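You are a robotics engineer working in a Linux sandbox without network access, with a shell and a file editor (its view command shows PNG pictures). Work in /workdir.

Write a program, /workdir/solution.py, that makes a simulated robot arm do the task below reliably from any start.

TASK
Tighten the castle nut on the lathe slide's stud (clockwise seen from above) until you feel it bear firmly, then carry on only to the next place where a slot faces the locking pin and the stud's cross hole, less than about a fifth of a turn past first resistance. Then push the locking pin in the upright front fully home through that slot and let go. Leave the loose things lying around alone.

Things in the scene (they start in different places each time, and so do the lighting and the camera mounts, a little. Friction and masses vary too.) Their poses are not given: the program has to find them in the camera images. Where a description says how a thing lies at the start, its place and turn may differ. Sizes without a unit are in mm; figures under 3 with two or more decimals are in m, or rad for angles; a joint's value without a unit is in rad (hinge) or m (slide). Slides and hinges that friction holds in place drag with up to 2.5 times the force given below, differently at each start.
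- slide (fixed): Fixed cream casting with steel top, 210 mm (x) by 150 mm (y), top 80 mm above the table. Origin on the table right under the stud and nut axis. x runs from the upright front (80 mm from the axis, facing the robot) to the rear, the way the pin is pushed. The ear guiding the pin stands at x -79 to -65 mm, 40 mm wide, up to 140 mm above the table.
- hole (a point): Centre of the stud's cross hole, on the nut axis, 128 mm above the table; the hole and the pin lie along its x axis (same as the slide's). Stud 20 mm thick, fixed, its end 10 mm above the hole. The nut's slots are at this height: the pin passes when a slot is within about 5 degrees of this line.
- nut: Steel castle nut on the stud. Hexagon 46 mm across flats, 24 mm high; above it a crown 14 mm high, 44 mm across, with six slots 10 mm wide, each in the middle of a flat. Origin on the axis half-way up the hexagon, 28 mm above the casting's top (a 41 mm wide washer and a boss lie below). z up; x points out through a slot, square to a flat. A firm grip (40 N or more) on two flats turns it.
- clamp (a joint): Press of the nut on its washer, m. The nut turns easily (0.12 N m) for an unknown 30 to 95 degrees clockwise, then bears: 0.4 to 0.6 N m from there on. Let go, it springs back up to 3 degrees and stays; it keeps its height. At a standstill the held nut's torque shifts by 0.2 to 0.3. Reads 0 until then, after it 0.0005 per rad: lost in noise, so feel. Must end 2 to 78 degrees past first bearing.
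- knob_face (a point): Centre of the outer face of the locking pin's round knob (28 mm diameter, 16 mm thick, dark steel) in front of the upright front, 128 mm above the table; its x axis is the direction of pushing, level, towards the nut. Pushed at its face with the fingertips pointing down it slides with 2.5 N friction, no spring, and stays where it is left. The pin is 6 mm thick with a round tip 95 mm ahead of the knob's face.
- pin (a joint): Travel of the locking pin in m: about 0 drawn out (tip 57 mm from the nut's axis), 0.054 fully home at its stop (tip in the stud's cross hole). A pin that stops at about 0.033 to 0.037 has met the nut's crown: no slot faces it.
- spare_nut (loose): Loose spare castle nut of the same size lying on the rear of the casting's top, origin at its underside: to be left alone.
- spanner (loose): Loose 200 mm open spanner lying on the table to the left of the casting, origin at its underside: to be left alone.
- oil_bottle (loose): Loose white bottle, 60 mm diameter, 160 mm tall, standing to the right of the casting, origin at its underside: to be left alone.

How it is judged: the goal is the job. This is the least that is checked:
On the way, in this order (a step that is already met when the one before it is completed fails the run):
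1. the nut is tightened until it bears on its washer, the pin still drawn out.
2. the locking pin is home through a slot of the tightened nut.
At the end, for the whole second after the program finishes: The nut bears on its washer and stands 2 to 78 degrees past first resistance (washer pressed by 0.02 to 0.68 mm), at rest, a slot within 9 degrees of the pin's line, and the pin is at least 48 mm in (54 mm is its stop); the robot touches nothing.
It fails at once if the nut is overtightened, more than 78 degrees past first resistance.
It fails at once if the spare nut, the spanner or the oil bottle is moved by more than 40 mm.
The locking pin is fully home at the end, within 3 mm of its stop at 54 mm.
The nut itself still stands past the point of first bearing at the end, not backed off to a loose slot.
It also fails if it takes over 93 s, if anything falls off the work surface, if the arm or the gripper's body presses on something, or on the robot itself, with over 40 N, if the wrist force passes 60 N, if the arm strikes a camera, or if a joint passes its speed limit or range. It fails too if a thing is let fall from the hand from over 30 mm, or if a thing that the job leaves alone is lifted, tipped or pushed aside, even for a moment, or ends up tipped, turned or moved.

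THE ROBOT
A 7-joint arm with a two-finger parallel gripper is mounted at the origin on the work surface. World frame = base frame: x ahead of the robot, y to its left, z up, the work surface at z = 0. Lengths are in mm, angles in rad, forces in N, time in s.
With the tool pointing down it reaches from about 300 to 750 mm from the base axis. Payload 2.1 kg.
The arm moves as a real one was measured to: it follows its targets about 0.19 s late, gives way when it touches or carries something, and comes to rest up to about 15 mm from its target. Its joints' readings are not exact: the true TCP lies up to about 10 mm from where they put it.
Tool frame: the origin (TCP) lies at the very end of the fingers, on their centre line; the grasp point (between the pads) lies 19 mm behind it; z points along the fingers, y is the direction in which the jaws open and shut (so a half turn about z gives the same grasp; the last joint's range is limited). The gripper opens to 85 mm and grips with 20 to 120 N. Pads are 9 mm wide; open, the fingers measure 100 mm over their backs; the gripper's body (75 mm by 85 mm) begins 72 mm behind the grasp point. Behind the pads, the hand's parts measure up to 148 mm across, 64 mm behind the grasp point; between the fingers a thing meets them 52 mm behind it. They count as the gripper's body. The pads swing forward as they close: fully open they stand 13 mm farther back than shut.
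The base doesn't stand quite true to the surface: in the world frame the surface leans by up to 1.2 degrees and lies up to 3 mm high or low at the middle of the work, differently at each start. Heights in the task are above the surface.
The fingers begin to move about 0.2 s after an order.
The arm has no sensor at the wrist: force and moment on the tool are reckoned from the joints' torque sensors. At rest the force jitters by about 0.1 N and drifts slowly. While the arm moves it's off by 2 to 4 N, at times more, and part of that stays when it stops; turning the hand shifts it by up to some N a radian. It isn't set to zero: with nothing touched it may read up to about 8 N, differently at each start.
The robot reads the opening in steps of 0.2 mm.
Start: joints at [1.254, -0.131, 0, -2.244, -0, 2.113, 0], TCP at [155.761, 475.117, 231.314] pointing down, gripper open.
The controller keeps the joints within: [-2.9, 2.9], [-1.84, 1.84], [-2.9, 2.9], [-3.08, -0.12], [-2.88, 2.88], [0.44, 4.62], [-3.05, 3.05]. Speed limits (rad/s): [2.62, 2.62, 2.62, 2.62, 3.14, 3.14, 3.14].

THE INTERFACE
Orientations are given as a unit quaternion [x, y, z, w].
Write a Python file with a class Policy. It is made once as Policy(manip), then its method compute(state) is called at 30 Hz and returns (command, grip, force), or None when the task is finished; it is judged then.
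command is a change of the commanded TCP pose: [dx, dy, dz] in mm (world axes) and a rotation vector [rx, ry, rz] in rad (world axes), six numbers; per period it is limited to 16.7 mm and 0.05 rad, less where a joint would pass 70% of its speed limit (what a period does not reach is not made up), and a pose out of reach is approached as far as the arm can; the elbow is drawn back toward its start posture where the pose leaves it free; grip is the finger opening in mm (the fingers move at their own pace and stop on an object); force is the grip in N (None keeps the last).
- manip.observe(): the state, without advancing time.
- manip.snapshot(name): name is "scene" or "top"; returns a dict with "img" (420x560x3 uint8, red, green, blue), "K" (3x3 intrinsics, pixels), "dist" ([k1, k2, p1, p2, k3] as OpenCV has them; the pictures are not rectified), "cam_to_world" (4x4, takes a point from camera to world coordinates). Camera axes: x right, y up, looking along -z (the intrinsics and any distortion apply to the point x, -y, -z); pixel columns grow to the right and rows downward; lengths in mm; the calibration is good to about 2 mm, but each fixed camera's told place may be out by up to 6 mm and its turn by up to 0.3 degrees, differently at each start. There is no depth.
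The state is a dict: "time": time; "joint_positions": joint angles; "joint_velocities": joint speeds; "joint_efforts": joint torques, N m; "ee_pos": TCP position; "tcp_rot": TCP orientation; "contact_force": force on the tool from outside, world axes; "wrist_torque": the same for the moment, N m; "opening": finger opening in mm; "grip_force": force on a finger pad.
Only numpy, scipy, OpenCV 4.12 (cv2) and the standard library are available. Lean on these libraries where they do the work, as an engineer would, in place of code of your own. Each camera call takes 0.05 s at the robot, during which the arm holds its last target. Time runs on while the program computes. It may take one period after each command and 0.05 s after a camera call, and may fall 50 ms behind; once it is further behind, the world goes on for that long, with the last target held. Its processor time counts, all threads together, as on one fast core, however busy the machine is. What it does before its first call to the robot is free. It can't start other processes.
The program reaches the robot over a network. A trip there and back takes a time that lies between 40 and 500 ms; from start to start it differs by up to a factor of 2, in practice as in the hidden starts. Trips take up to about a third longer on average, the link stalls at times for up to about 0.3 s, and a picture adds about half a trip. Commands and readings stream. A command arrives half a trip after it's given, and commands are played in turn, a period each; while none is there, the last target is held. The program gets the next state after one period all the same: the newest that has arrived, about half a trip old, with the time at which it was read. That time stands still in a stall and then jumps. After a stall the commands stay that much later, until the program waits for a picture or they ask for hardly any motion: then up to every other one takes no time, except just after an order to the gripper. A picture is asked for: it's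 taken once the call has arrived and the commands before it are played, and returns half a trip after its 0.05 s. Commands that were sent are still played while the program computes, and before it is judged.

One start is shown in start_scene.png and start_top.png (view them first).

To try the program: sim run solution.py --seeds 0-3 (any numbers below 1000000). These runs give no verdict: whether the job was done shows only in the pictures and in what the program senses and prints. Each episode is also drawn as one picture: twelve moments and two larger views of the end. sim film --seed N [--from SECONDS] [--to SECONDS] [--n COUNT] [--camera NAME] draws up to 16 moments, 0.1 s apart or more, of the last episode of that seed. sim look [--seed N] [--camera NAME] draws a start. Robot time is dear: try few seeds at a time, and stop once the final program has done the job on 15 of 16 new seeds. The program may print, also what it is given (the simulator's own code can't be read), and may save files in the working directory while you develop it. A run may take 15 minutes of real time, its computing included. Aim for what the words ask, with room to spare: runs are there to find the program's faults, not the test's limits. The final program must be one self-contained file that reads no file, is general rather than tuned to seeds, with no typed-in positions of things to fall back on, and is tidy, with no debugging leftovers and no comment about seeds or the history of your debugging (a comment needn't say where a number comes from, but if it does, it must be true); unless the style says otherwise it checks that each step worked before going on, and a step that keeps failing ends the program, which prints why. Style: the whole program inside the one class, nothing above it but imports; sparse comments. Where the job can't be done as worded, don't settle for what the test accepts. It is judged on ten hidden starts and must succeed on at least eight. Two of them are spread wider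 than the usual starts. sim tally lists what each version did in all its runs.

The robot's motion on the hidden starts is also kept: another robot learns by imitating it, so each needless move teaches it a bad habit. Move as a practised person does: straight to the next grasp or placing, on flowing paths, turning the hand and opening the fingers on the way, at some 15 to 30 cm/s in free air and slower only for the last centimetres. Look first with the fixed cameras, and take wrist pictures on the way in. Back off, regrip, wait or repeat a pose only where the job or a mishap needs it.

View /workdir/start_scene.png

View /workdir/start_top.png

```bash
cd /workdir; ls -la; sim --help; sim run --help; sim look --help; sim film --help; nproc; python3 -c "import cv2,scipy,numpy;print(cv2.__version__,scipy.__version__,numpy.__version__)"; python3 -c "import matplotlib"
```

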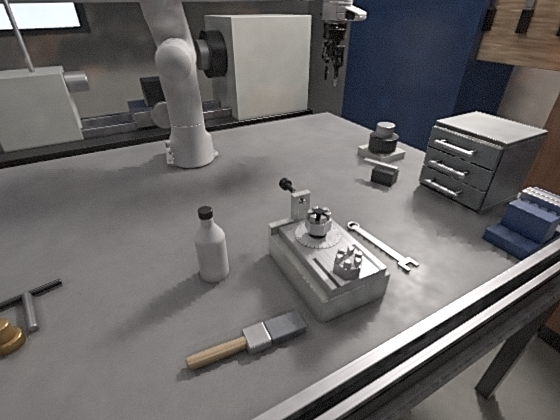

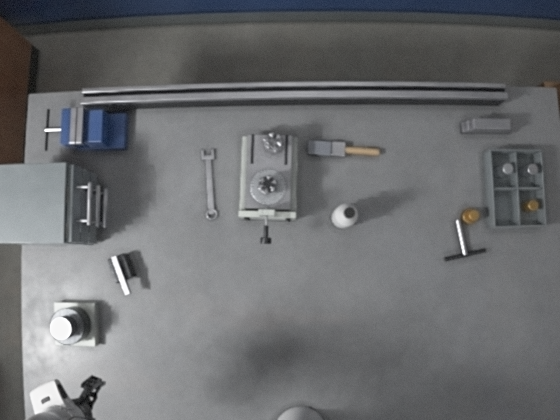

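```text
total 648
drwxr-xr-x  3 agent agent   4096 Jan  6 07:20 .
drwxr-xr-x 23 root  root    4096 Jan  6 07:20 ..
drwxr-xr-x  2 agent agent   4096 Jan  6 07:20 pics
-rw-r--r--  1 agent agent 354934 Jan  1  1970 start_scene.png
-rw-r--r--  1 agent agent 291479 Jan  1  1970 start_top.png
usage: sim [-h] {run,look,film,tally} ...

positional arguments:
  {run,look,film,tally}

options:
  -h, --help            show this help message and exit
usage: sim run [-h] [--seeds SEEDS] [--film] program

positional arguments:
  program

options:
  -h, --help     show this help message and exit
  --seeds SEEDS
  --film
usage: sim look [-h] [--seed SEED] [--camera CAMERA]

options:
  -h, --help       show this help message and exit
  --seed SEED
  --camera CAMERA
usage: sim film [-h] [--seed SEED] [--from START] [--to STOP] [--n N]
                [--camera CAMERA]

options:
  -h, --help       show this help message and exit
  --seed SEED
  --from START
  --to STOP
  --n N
  --camera CAMERA
4
4.12.0 1.16.1 2.3.5
Traceback (most recent call last):
  File "<string>", line 1, in <module>
    import matplotlib
ModuleNotFoundError: No module named 'matplotlib'
```

```bash
cd /workdir; for s in 0 1; do sim look --seed $s; done; sim look --seed 0 --camera top; sim look --seed 0 --camera wrist; ls -la pics; sim tally
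python3 -c "
import cv2
a=cv2.imread('start_scene.png')[160:330,240:420];b=cv2.imread('start_top.png')[105:275,180:360]
import numpy as np
cv2.imwrite('z.png',cv2.resize(np.hstack([a,b]),None,fx=5,fy=5,interpolation=cv2.INTER_CUBIC))"
```

View /workdir/z.png

```text
picture: /workdir/pics/look_1.png
picture: /workdir/pics/look_2.png
picture: /workdir/pics/look_3.png
total 968
drwxr-xr-x 2 agent agent   4096 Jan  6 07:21 .
drwxr-xr-x 3 agent agent   4096 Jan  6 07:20 ..
-rw-r--r-- 1 agent agent 337257 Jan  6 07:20 look_1.png
-rw-r--r-- 1 agent agent 352180 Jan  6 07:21 look_2.png
-rw-r--r-- 1 agent agent 289501 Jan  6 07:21 look_3.png
no runs yet
refused: cameras: scene, top
```

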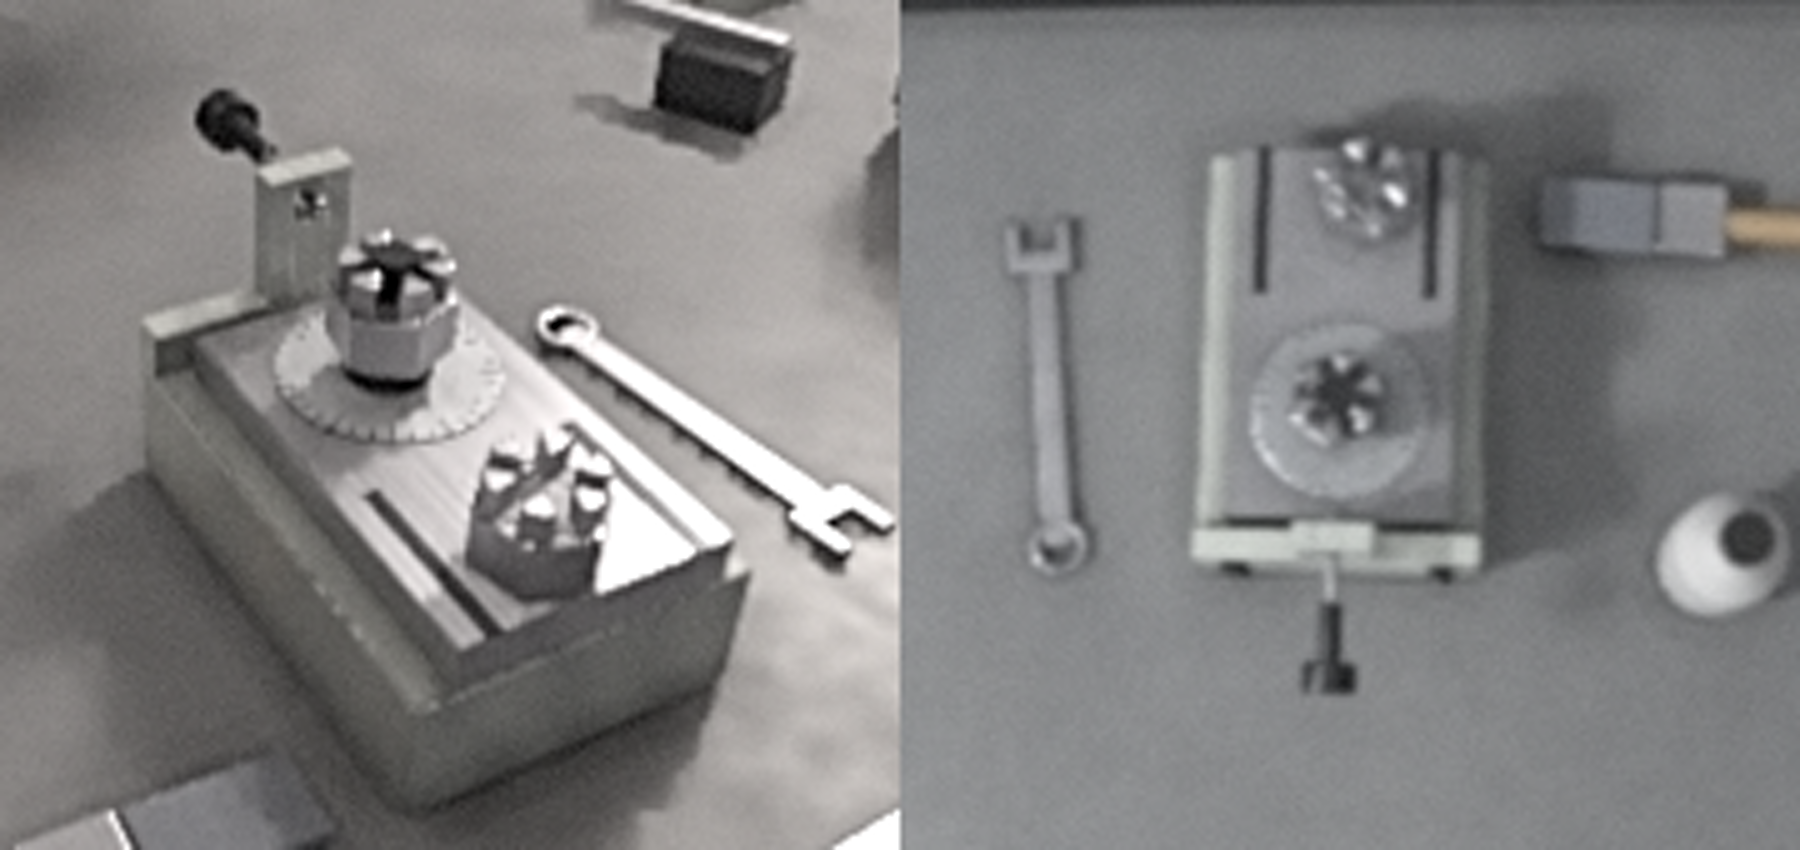

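```bash
cd /workdir; mkdir -p data; cat > cap.py <<'E'
import numpy as np, pickle, time, os
class Policy:
    def __init__(s, m):
        s.m=m
    def compute(s, st):
        t0=s.m.observe()
        d={n:s.m.snapshot(n) for n in ("top","scene")}
        t1=s.m.observe()
        d['st']=st
        k=len(os.listdir('/workdir/data'))
        pickle.dump(d,open('/workdir/data/c%03d.pkl'%k,'wb'))
        print(k,t0['time'],t1['time'])
        if k==0: print(st,{n:{a:b for a,b in d[n].items() if a!='img'} for n in ('top','scene')})
        return None
E
time sim run cap.py --seeds 0-11; ls data
```

```text
seed 0: ran (1.84 s)
  peaks (forces smoothed over 0.04 s; joint_speed as a share of its limit): {'wrist_N': 0.03, 'joint_speed': 0.0}
  printed:
    1 0.0 0.4667
seed 1: ran (2.01 s)
  peaks (forces smoothed over 0.04 s; joint_speed as a share of its limit): {'wrist_N': 0.06, 'joint_speed': 0.0}
  printed:
    0 0.0 0.6083
    {'time': 0.0, 'joint_positions': array([ 1.25400029e+00, -1.31485972e-01,  2.71765383e-07, -2.24646651e+00,
            3.14424165e-07,  2.11277697e+00, -6.70869160e-07]), 'joint_velocities': array([-0.00112675,  0.00010897,  0.00116581,  0.0010071 ,  0.00077562,
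            0.000845  ,  0.00053729]), 'joint_efforts': array([  0.46290779, -26.84879974,   0.28076983,  25.36636523,
             0.65210761,   3.26458009,  -0.15199606]), 'ee_pos': array([155.43241531, 474.11505721, 230.2477817 ]), 'tcp_rot': array([ 8.09790499e-01,  5.86718104e-01, -8.92285101e-04,  6.46342969e-04]), 'contact_force': array([ 0.05789809, -4.24894794, -1.42458072]), 'wrist_torque': array([-0.20913128,  0.05339427, -0.19685014]), 'grip_force': 0.0, 'opening': 85.47} {'top': {'K': array([[505.7574211 ,   0.        , 283.95665302],
           [  0.        , 505.7574211 , 209.44615429],
           [  0.        ,   0.        ,   1.        ]]), 'dist': array([-0.17041408,  0.        ,  0.        ,  0.        ,  0.        ]), 'cam_to_world': array([[-2.01530301e-02,  9.96691351e-01, -7.87413821e-02,
             4.90996425e+02],
           [-9.99795554e-01, -2.02199691e-02, -5.28121359e-05,
             3.49120664e+01],
           [-1.64478571e-03,  7.87242194e-02,  9.96895076e-01,
             1.39767456e+03],
           [ 0.00000000e+00,  0.00000000e+00,  0.00000000e+00,
             1.00000000e+00]])}, 'scene': {'K': array([[315.04967511,   0.        , 277.33306336],
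           [  0.        , 315.04967511, 214.182721  ],
           [  0.        ,   0.        ,   1.        ]]), 'dist': array([-0.01551878,  0.        ,  0.        ,  0.        ,  0.        ]), 'cam_to_world': array([[ 5.35363816e-01, -4.32759881e-01,  7.25330594e-01,
             1.06506482e+03],
           [ 8.44620300e-01,  2.75789820e-01, -4.58864385e-01,
            -2.60824425e+02],
           [-1.46069743e-03,  8.58288332e-01,  5.13165671e-01,
             4.27152925e+02],
           [ 0.00000000e+00,  0.00000000e+00,  0.00000000e+00,
             1.00000000e+00]])}}
seed 2: ran (1.86 s)
  peaks (forces smoothed over 0.04 s; joint_speed as a share of its limit): {'wrist_N': 0.03, 'joint_speed': 0.0}
  printed:
    3 0.0 0.4833
seed 3: ran (1.77 s)
  peaks (forces smoothed over 0.04 s; joint_speed as a share of its limit): {'wrist_N': 0.08, 'joint_speed': 0.0}
  printed:
    2 0.0 0.4083
seed 4: ran (1.91 s)
  peaks (forces smoothed over 0.04 s; joint_speed as a share of its limit): {'wrist_N': 0.03, 'joint_speed': 0.0}
  printed:
    5 0.0 0.525
seed 5: ran (1.76 s)
  peaks (forces smoothed over 0.04 s; joint_speed as a share of its limit): {'wrist_N': 0.03, 'joint_speed': 0.0}
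  printed:
    4 0.0 0.4
seed 6: ran (2.02 s)
  peaks (forces smoothed over 0.04 s; joint_speed as a share of its limit): {'wrist_N': 0.05, 'joint_speed': 0.0}
  printed:
    6 0.0 0.6083
seed 7: ran (2.02 s)
  peaks (forces smoothed over 0.04 s; joint_speed as a share of its limit): {'wrist_N': 0.03, 'joint_speed': 0.0}
  printed:
    7 0.0 0.6167
seed 8: ran (1.94 s)
  peaks (forces smoothed over 0.04 s; joint_speed as a share of its limit): {'wrist_N': 0.03, 'joint_speed': 0.0}
  printed:
    8 0.0 0.55
seed 9: ran (1.98 s)
  peaks (forces smoothed over 0.04 s; joint_speed as a share of its limit): {'wrist_N': 0.03, 'joint_speed': 0.0}
  printed:
    9 0.0 0.5833
seed 10: ran (1.94 s)
  peaks (forces smoothed over 0.04 s; joint_speed as a share of its limit): {'wrist_N': 0.07, 'joint_speed': 0.0}
  printed:
    10 0.0 0.55
seed 11: ran (1.75 s)
  peaks (forces smoothed over 0.04 s; joint_speed as a share of its limit): {'wrist_N': 0.06, 'joint_speed': 0.0}
  printed:
    11 0.0 0.3917
12 run
c000.pkl
c001.pkl
c002.pkl
c003.pkl
c004.pkl
c005.pkl
c006.pkl
c007.pkl
c008.pkl
c009.pkl
c010.pkl
c011.pkl

real	0m11.715s
user	0m0.025s
sys	0m0.005s
```

```bash
cd /workdir; cat > v.py <<'E'
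import pickle,glob,cv2,numpy as np
D=[pickle.load(open(f,'rb')) for f in sorted(glob.glob('/workdir/data/c*.pkl'))]
def grid(ims,n):
    while len(ims)%n: ims.append(ims[0]*0)
    return np.vstack([np.hstack(ims[i:i+n]) for i in range(0,len(ims),n)])
def save(n,im): cv2.imwrite(n,im[...,::-1] if im.ndim==3 else im)
E
python3 -c "
from v import *
save('a.png',grid([d['top']['img'] for d in D],4));save('b.png',grid([d['scene']['img'] for d in D],4))
for d in D: print(d['top']['cam_to_world'][:3,3].round(),d['scene']['cam_to_world'][:3,3].round(),d['top']['K'][0,0],d['scene']['K'][0,0],d['st']['ee_pos'].round(),d['st']['joint_positions'].round(2))"; ls pics
```

View /workdir/a.png

View /workdir/b.png

```text
[ 491.   35. 1398.] [1065. -261.  427.] 505.75742109997344 315.0496751147921 [155. 474. 230.] [ 1.25 -0.13  0.   -2.25  0.    2.11 -0.  ]
[ 486.    7. 1377.] [1055. -245.  473.] 505.75742109997344 315.0496751147921 [155. 474. 230.] [ 1.25 -0.13  0.   -2.25 -0.    2.11  0.  ]
[ 465.   25. 1398.] [1064. -252.  466.] 505.75742109997344 315.0496751147921 [155. 474. 230.] [ 1.25 -0.13 -0.   -2.25  0.    2.11  0.  ]
[ 474.   31. 1400.] [1073. -240.  456.] 505.75742109997344 315.0496751147921 [155. 474. 230.] [ 1.25 -0.13  0.   -2.25 -0.    2.11  0.  ]
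[ 478.   21. 1386.] [1062. -260.  453.] 505.75742109997344 315.0496751147921 [155. 474. 230.] [ 1.25 -0.13  0.   -2.25  0.    2.11 -0.  ]
[ 485.   25. 1404.] [1077. -222.  458.] 505.75742109997344 315.0496751147921 [155. 474. 230.] [ 1.25 -0.13  0.   -2.25  0.    2.11 -0.  ]
[ 525.   14. 1393.] [1063. -247.  460.] 505.75742109997344 315.0496751147921 [155. 474. 230.] [ 1.25 -0.13  0.   -2.25 -0.    2.11 -0.  ]
[ 452.    2. 1380.] [1045. -264.  435.] 505.75742109997344 315.0496751147921 [155. 474. 230.] [ 1.25 -0.13  0.   -2.25  0.    2.11 -0.  ]
[ 509.   44. 1392.] [1091. -240.  431.] 505.75742109997344 315.0496751147921 [155. 474. 230.] [ 1.25 -0.13 -0.   -2.25  0.    2.11  0.  ]
[ 497.   43. 1401.] [1069. -230.  441.] 505.75742109997344 315.0496751147921 [155. 474. 230.] [ 1.25 -0.13  0.   -2.25 -0.    2.11  0.  ]
[ 524.   13. 1409.] [1064. -238.  450.] 505.75742109997344 315.0496751147921 [155. 474. 230.] [ 1.25 -0.13  0.   -2.25  0.    2.11 -0.  ]
[ 464.   34. 1403.] [1046. -220.  461.] 505.75742109997344 315.0496751147921 [155. 474. 230.] [ 1.25 -0.13 -0.   -2.25  0.    2.11 -0.  ]
look_1.png
look_2.png
look_3.png
```

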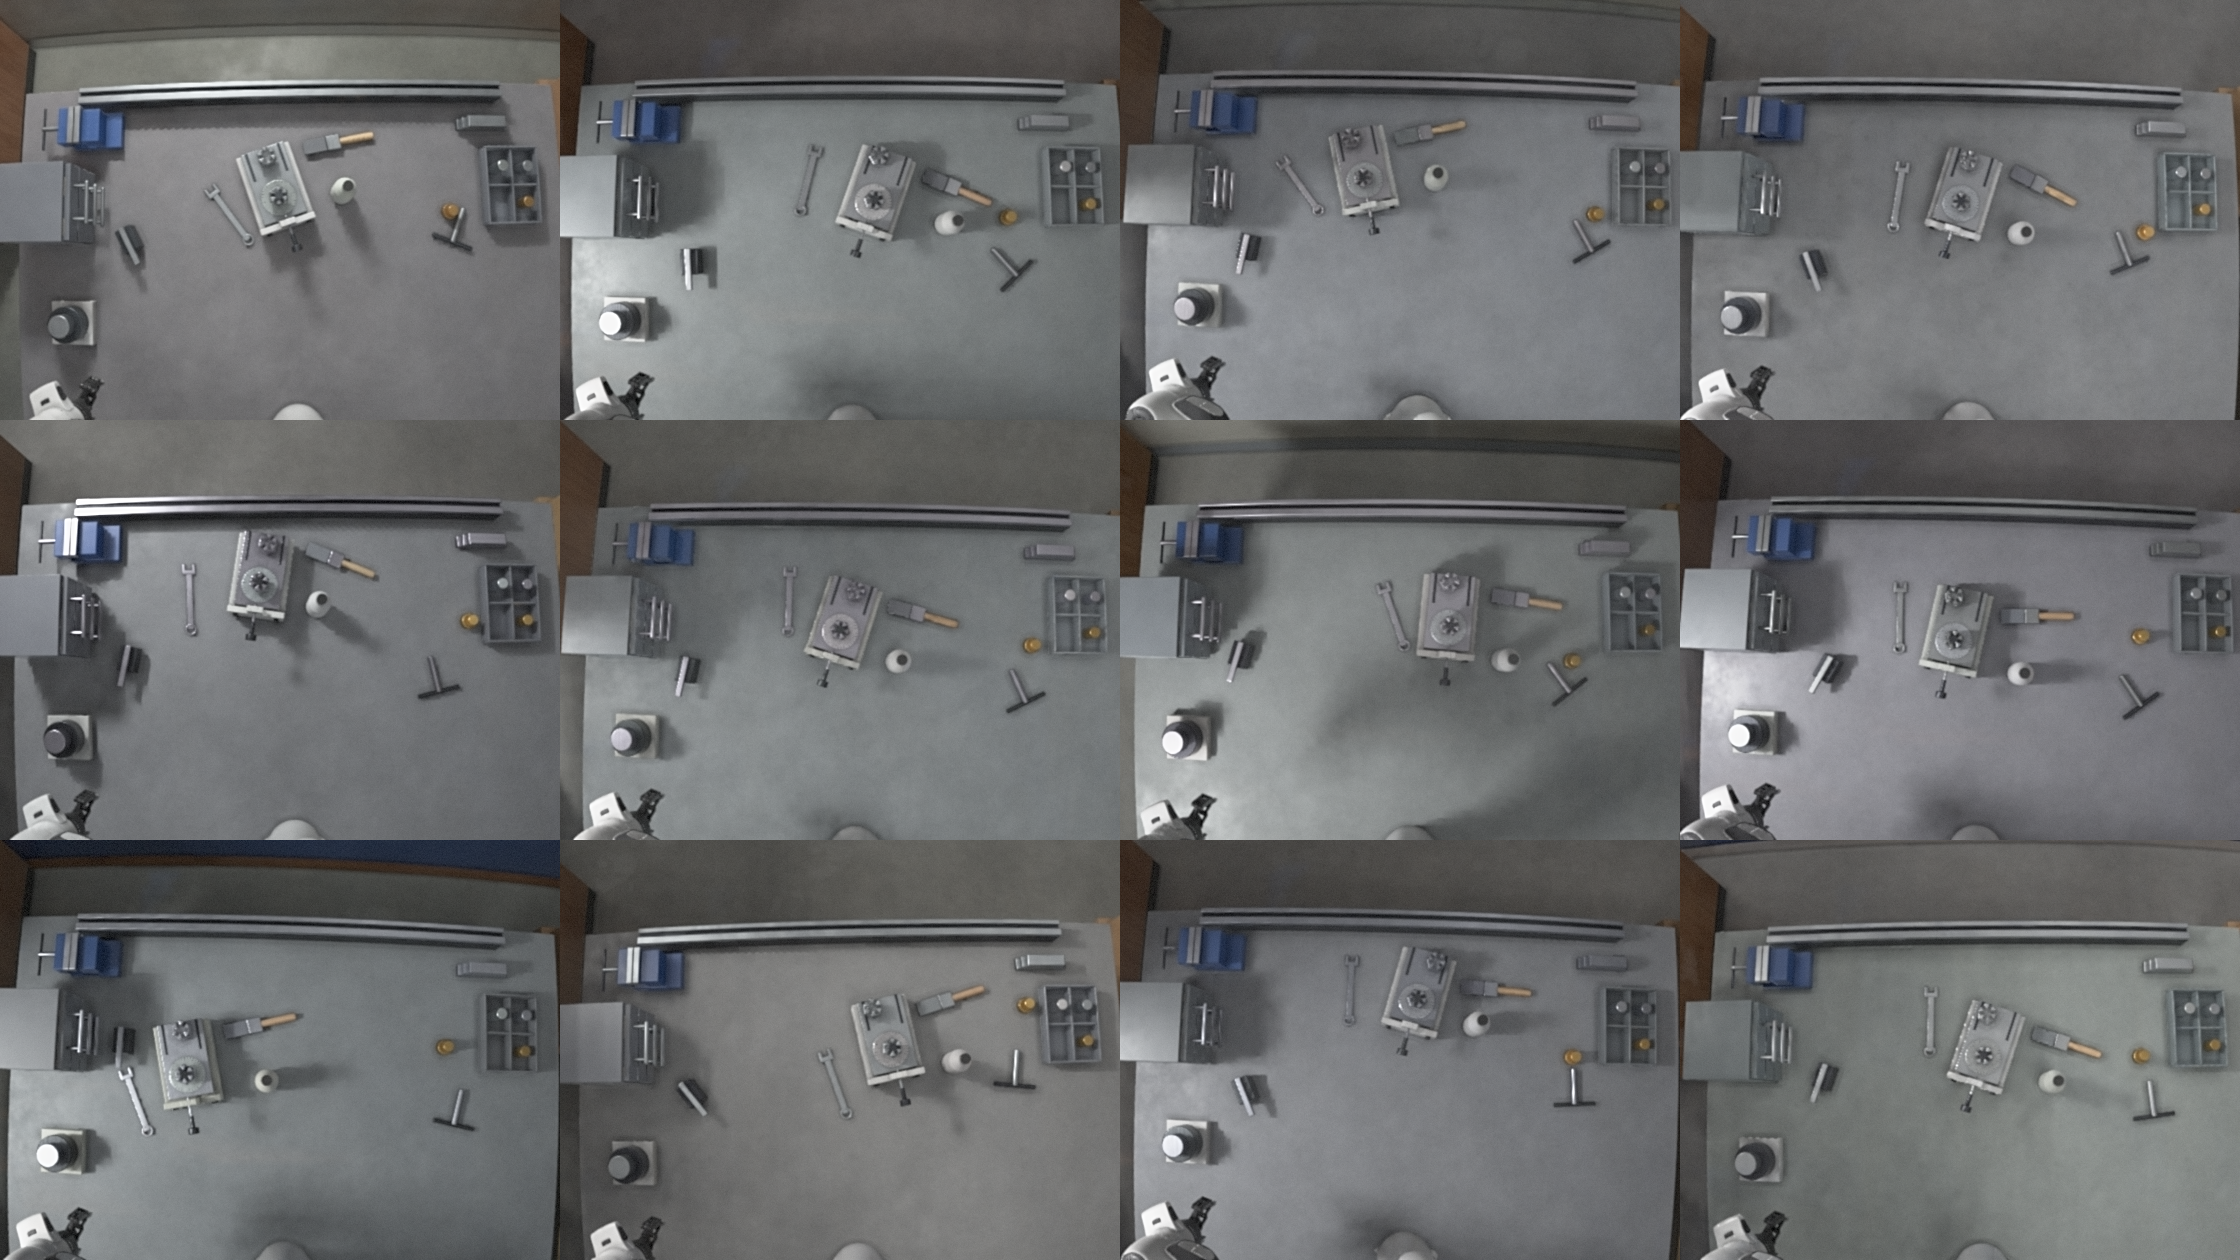

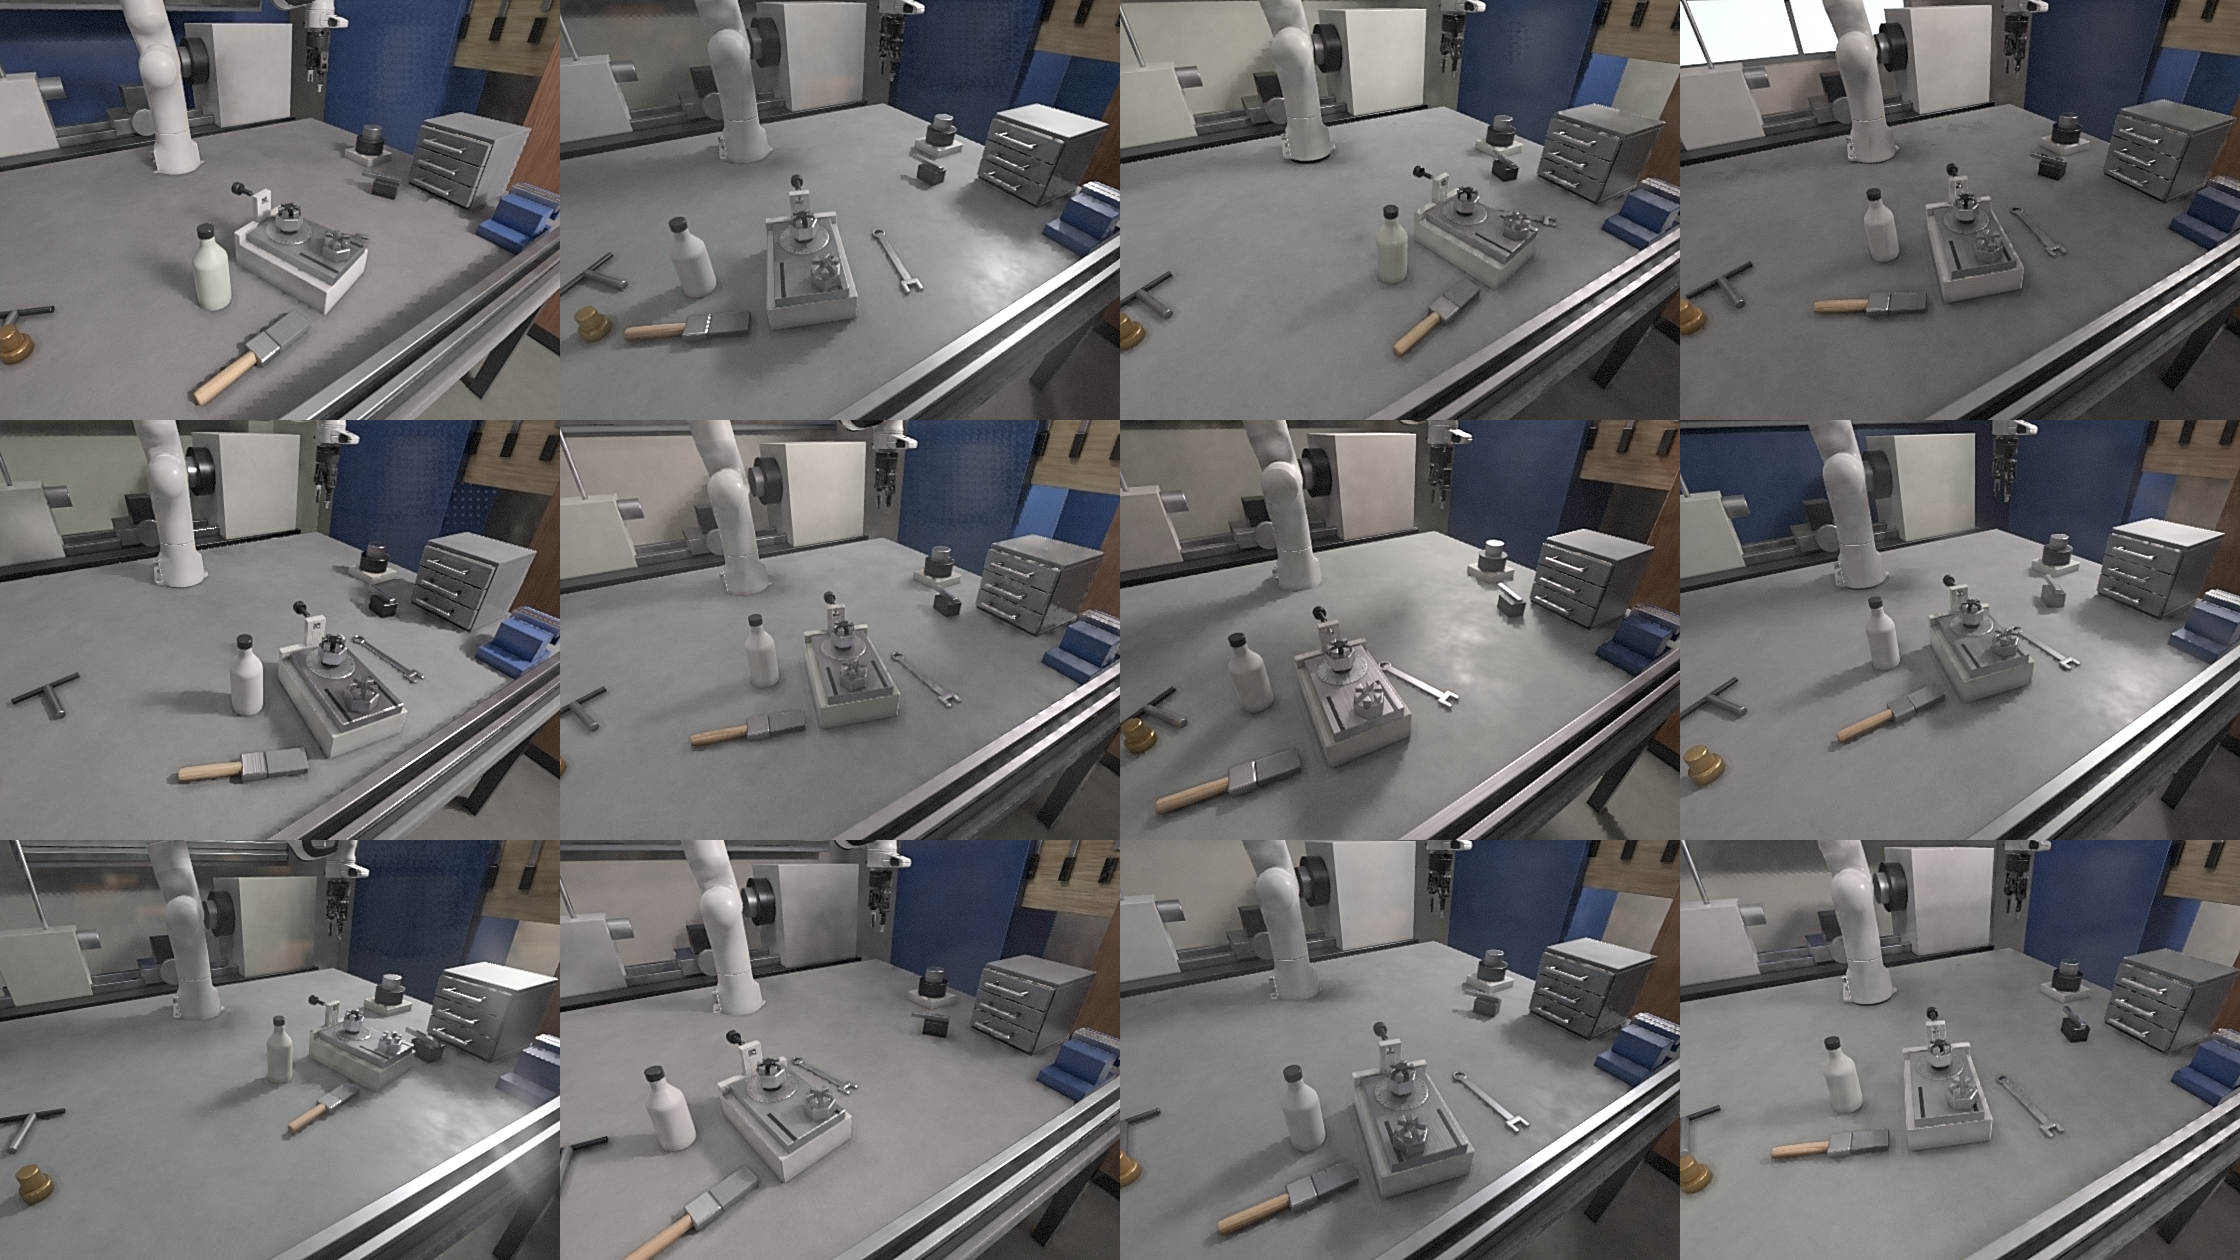

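```bash
cd /workdir; cat >> v.py <<'E'
def proj(c,P):
    T=c['cam_to_world'];q=(np.asarray(P,float)-T[:3,3])@T[:3,:3]
    x=q[...,0]/-q[...,2];y=q[...,1]/q[...,2];r=x*x+y*y;k=c['dist'];f=1+k[0]*r+k[1]*r*r+k[4]*r**3
    K=c['K'];return np.stack([K[0,0]*x*f+K[0,2],K[1,1]*y*f+K[1,2]],-1)
def back(c,uv,z):
    n=cv2.undistortPoints(np.array(uv,float).reshape(1,1,2),c['K'],c['dist'])[0,0];T=c['cam_to_world']
    d=T[:3,:3]@[n[0],-n[1],-1];return T[:3,3]+d*(z-T[2,3])/d[2]
def ortho(c,pose,z,xr,yr,res,img=None):
    X,Y=np.meshgrid(np.arange(xr[1],xr[0],-res),np.arange(yr[1],yr[0],-res),indexing='ij')
    cs,sn=np.cos(pose[2]),np.sin(pose[2])
    uv=proj(c,np.stack([pose[0]+cs*X-sn*Y,pose[1]+sn*X+cs*Y,X*0+z],-1)).astype('f4')
    return cv2.remap(c['img'] if img is None else img,uv[...,0],uv[...,1],cv2.INTER_CUBIC)
E
cat > t1.py <<'E'
from v import *
S=[(279,197,297,247),(876,200,857,252),(1362,177,1374,230),(1961,202,1945,254),(260,581,251,636),(840,629,823,682),(1450,626,1445,681),(1955,638,1941,693),(186,1074,193,1130),(893,1046,906,1101),(1416,998,1402,1050),(1984,1055,1966,1107)]
ims=[];P=[]
for d,s in zip(D,S):
    a=back(d['top'],(s[0]%560,s[1]%420),130);b=back(d['top'],(s[2]%560,s[3]%420),128)
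    p=[a[0],a[1],np.arctan2(*(a-b)[1::-1])];P.append(p);print(np.round(p,2),np.linalg.norm(a-b))
    ims.append(ortho(d['top'],p,80,(-190,150),(-100,100),.6))
np.save('P0.npy',P)
save('a.png',grid(ims,6))
save('b.png',grid([ortho(d[c],p,134,(-50,50),(-50,50),.3) for c in('top','scene') for d,p in zip(D,P)],6))
E
python3 t1.py
```

View /workdir/a.png

View /workdir/b.png

```text
[6.2283e+02 4.6830e+01 3.2000e-01] 133.5958057373282
[ 6.1689e+02 -6.1220e+01 -3.6000e-01] 137.03068169640264
[6.5173e+02 1.5211e+02 2.5000e-01] 137.90693262486306
[ 6.1467e+02  2.8250e+01 -2.8000e-01] 137.0669004357859
[ 7.0511e+02  8.0270e+01 -1.7000e-01] 140.3536810469205
[ 5.9691e+02  4.8800e+01 -3.0000e-01] 140.31160666284555
[ 6.086e+02 -9.901e+01 -8.000e-02] 138.11966343301958
[ 5.6499e+02  6.2050e+01 -2.2000e-01] 140.38760140298342
[5.2375e+02 2.5744e+02 1.5000e-01] 140.8217299228261
[ 6.069e+02 -9.628e+01  2.000e-01] 142.5610109000976
[ 7.0408e+02 -1.1350e+01 -2.4000e-01] 137.05518374497433
[ 5.7255e+02 -9.3000e+00 -3.4000e-01] 138.55373490882306
```

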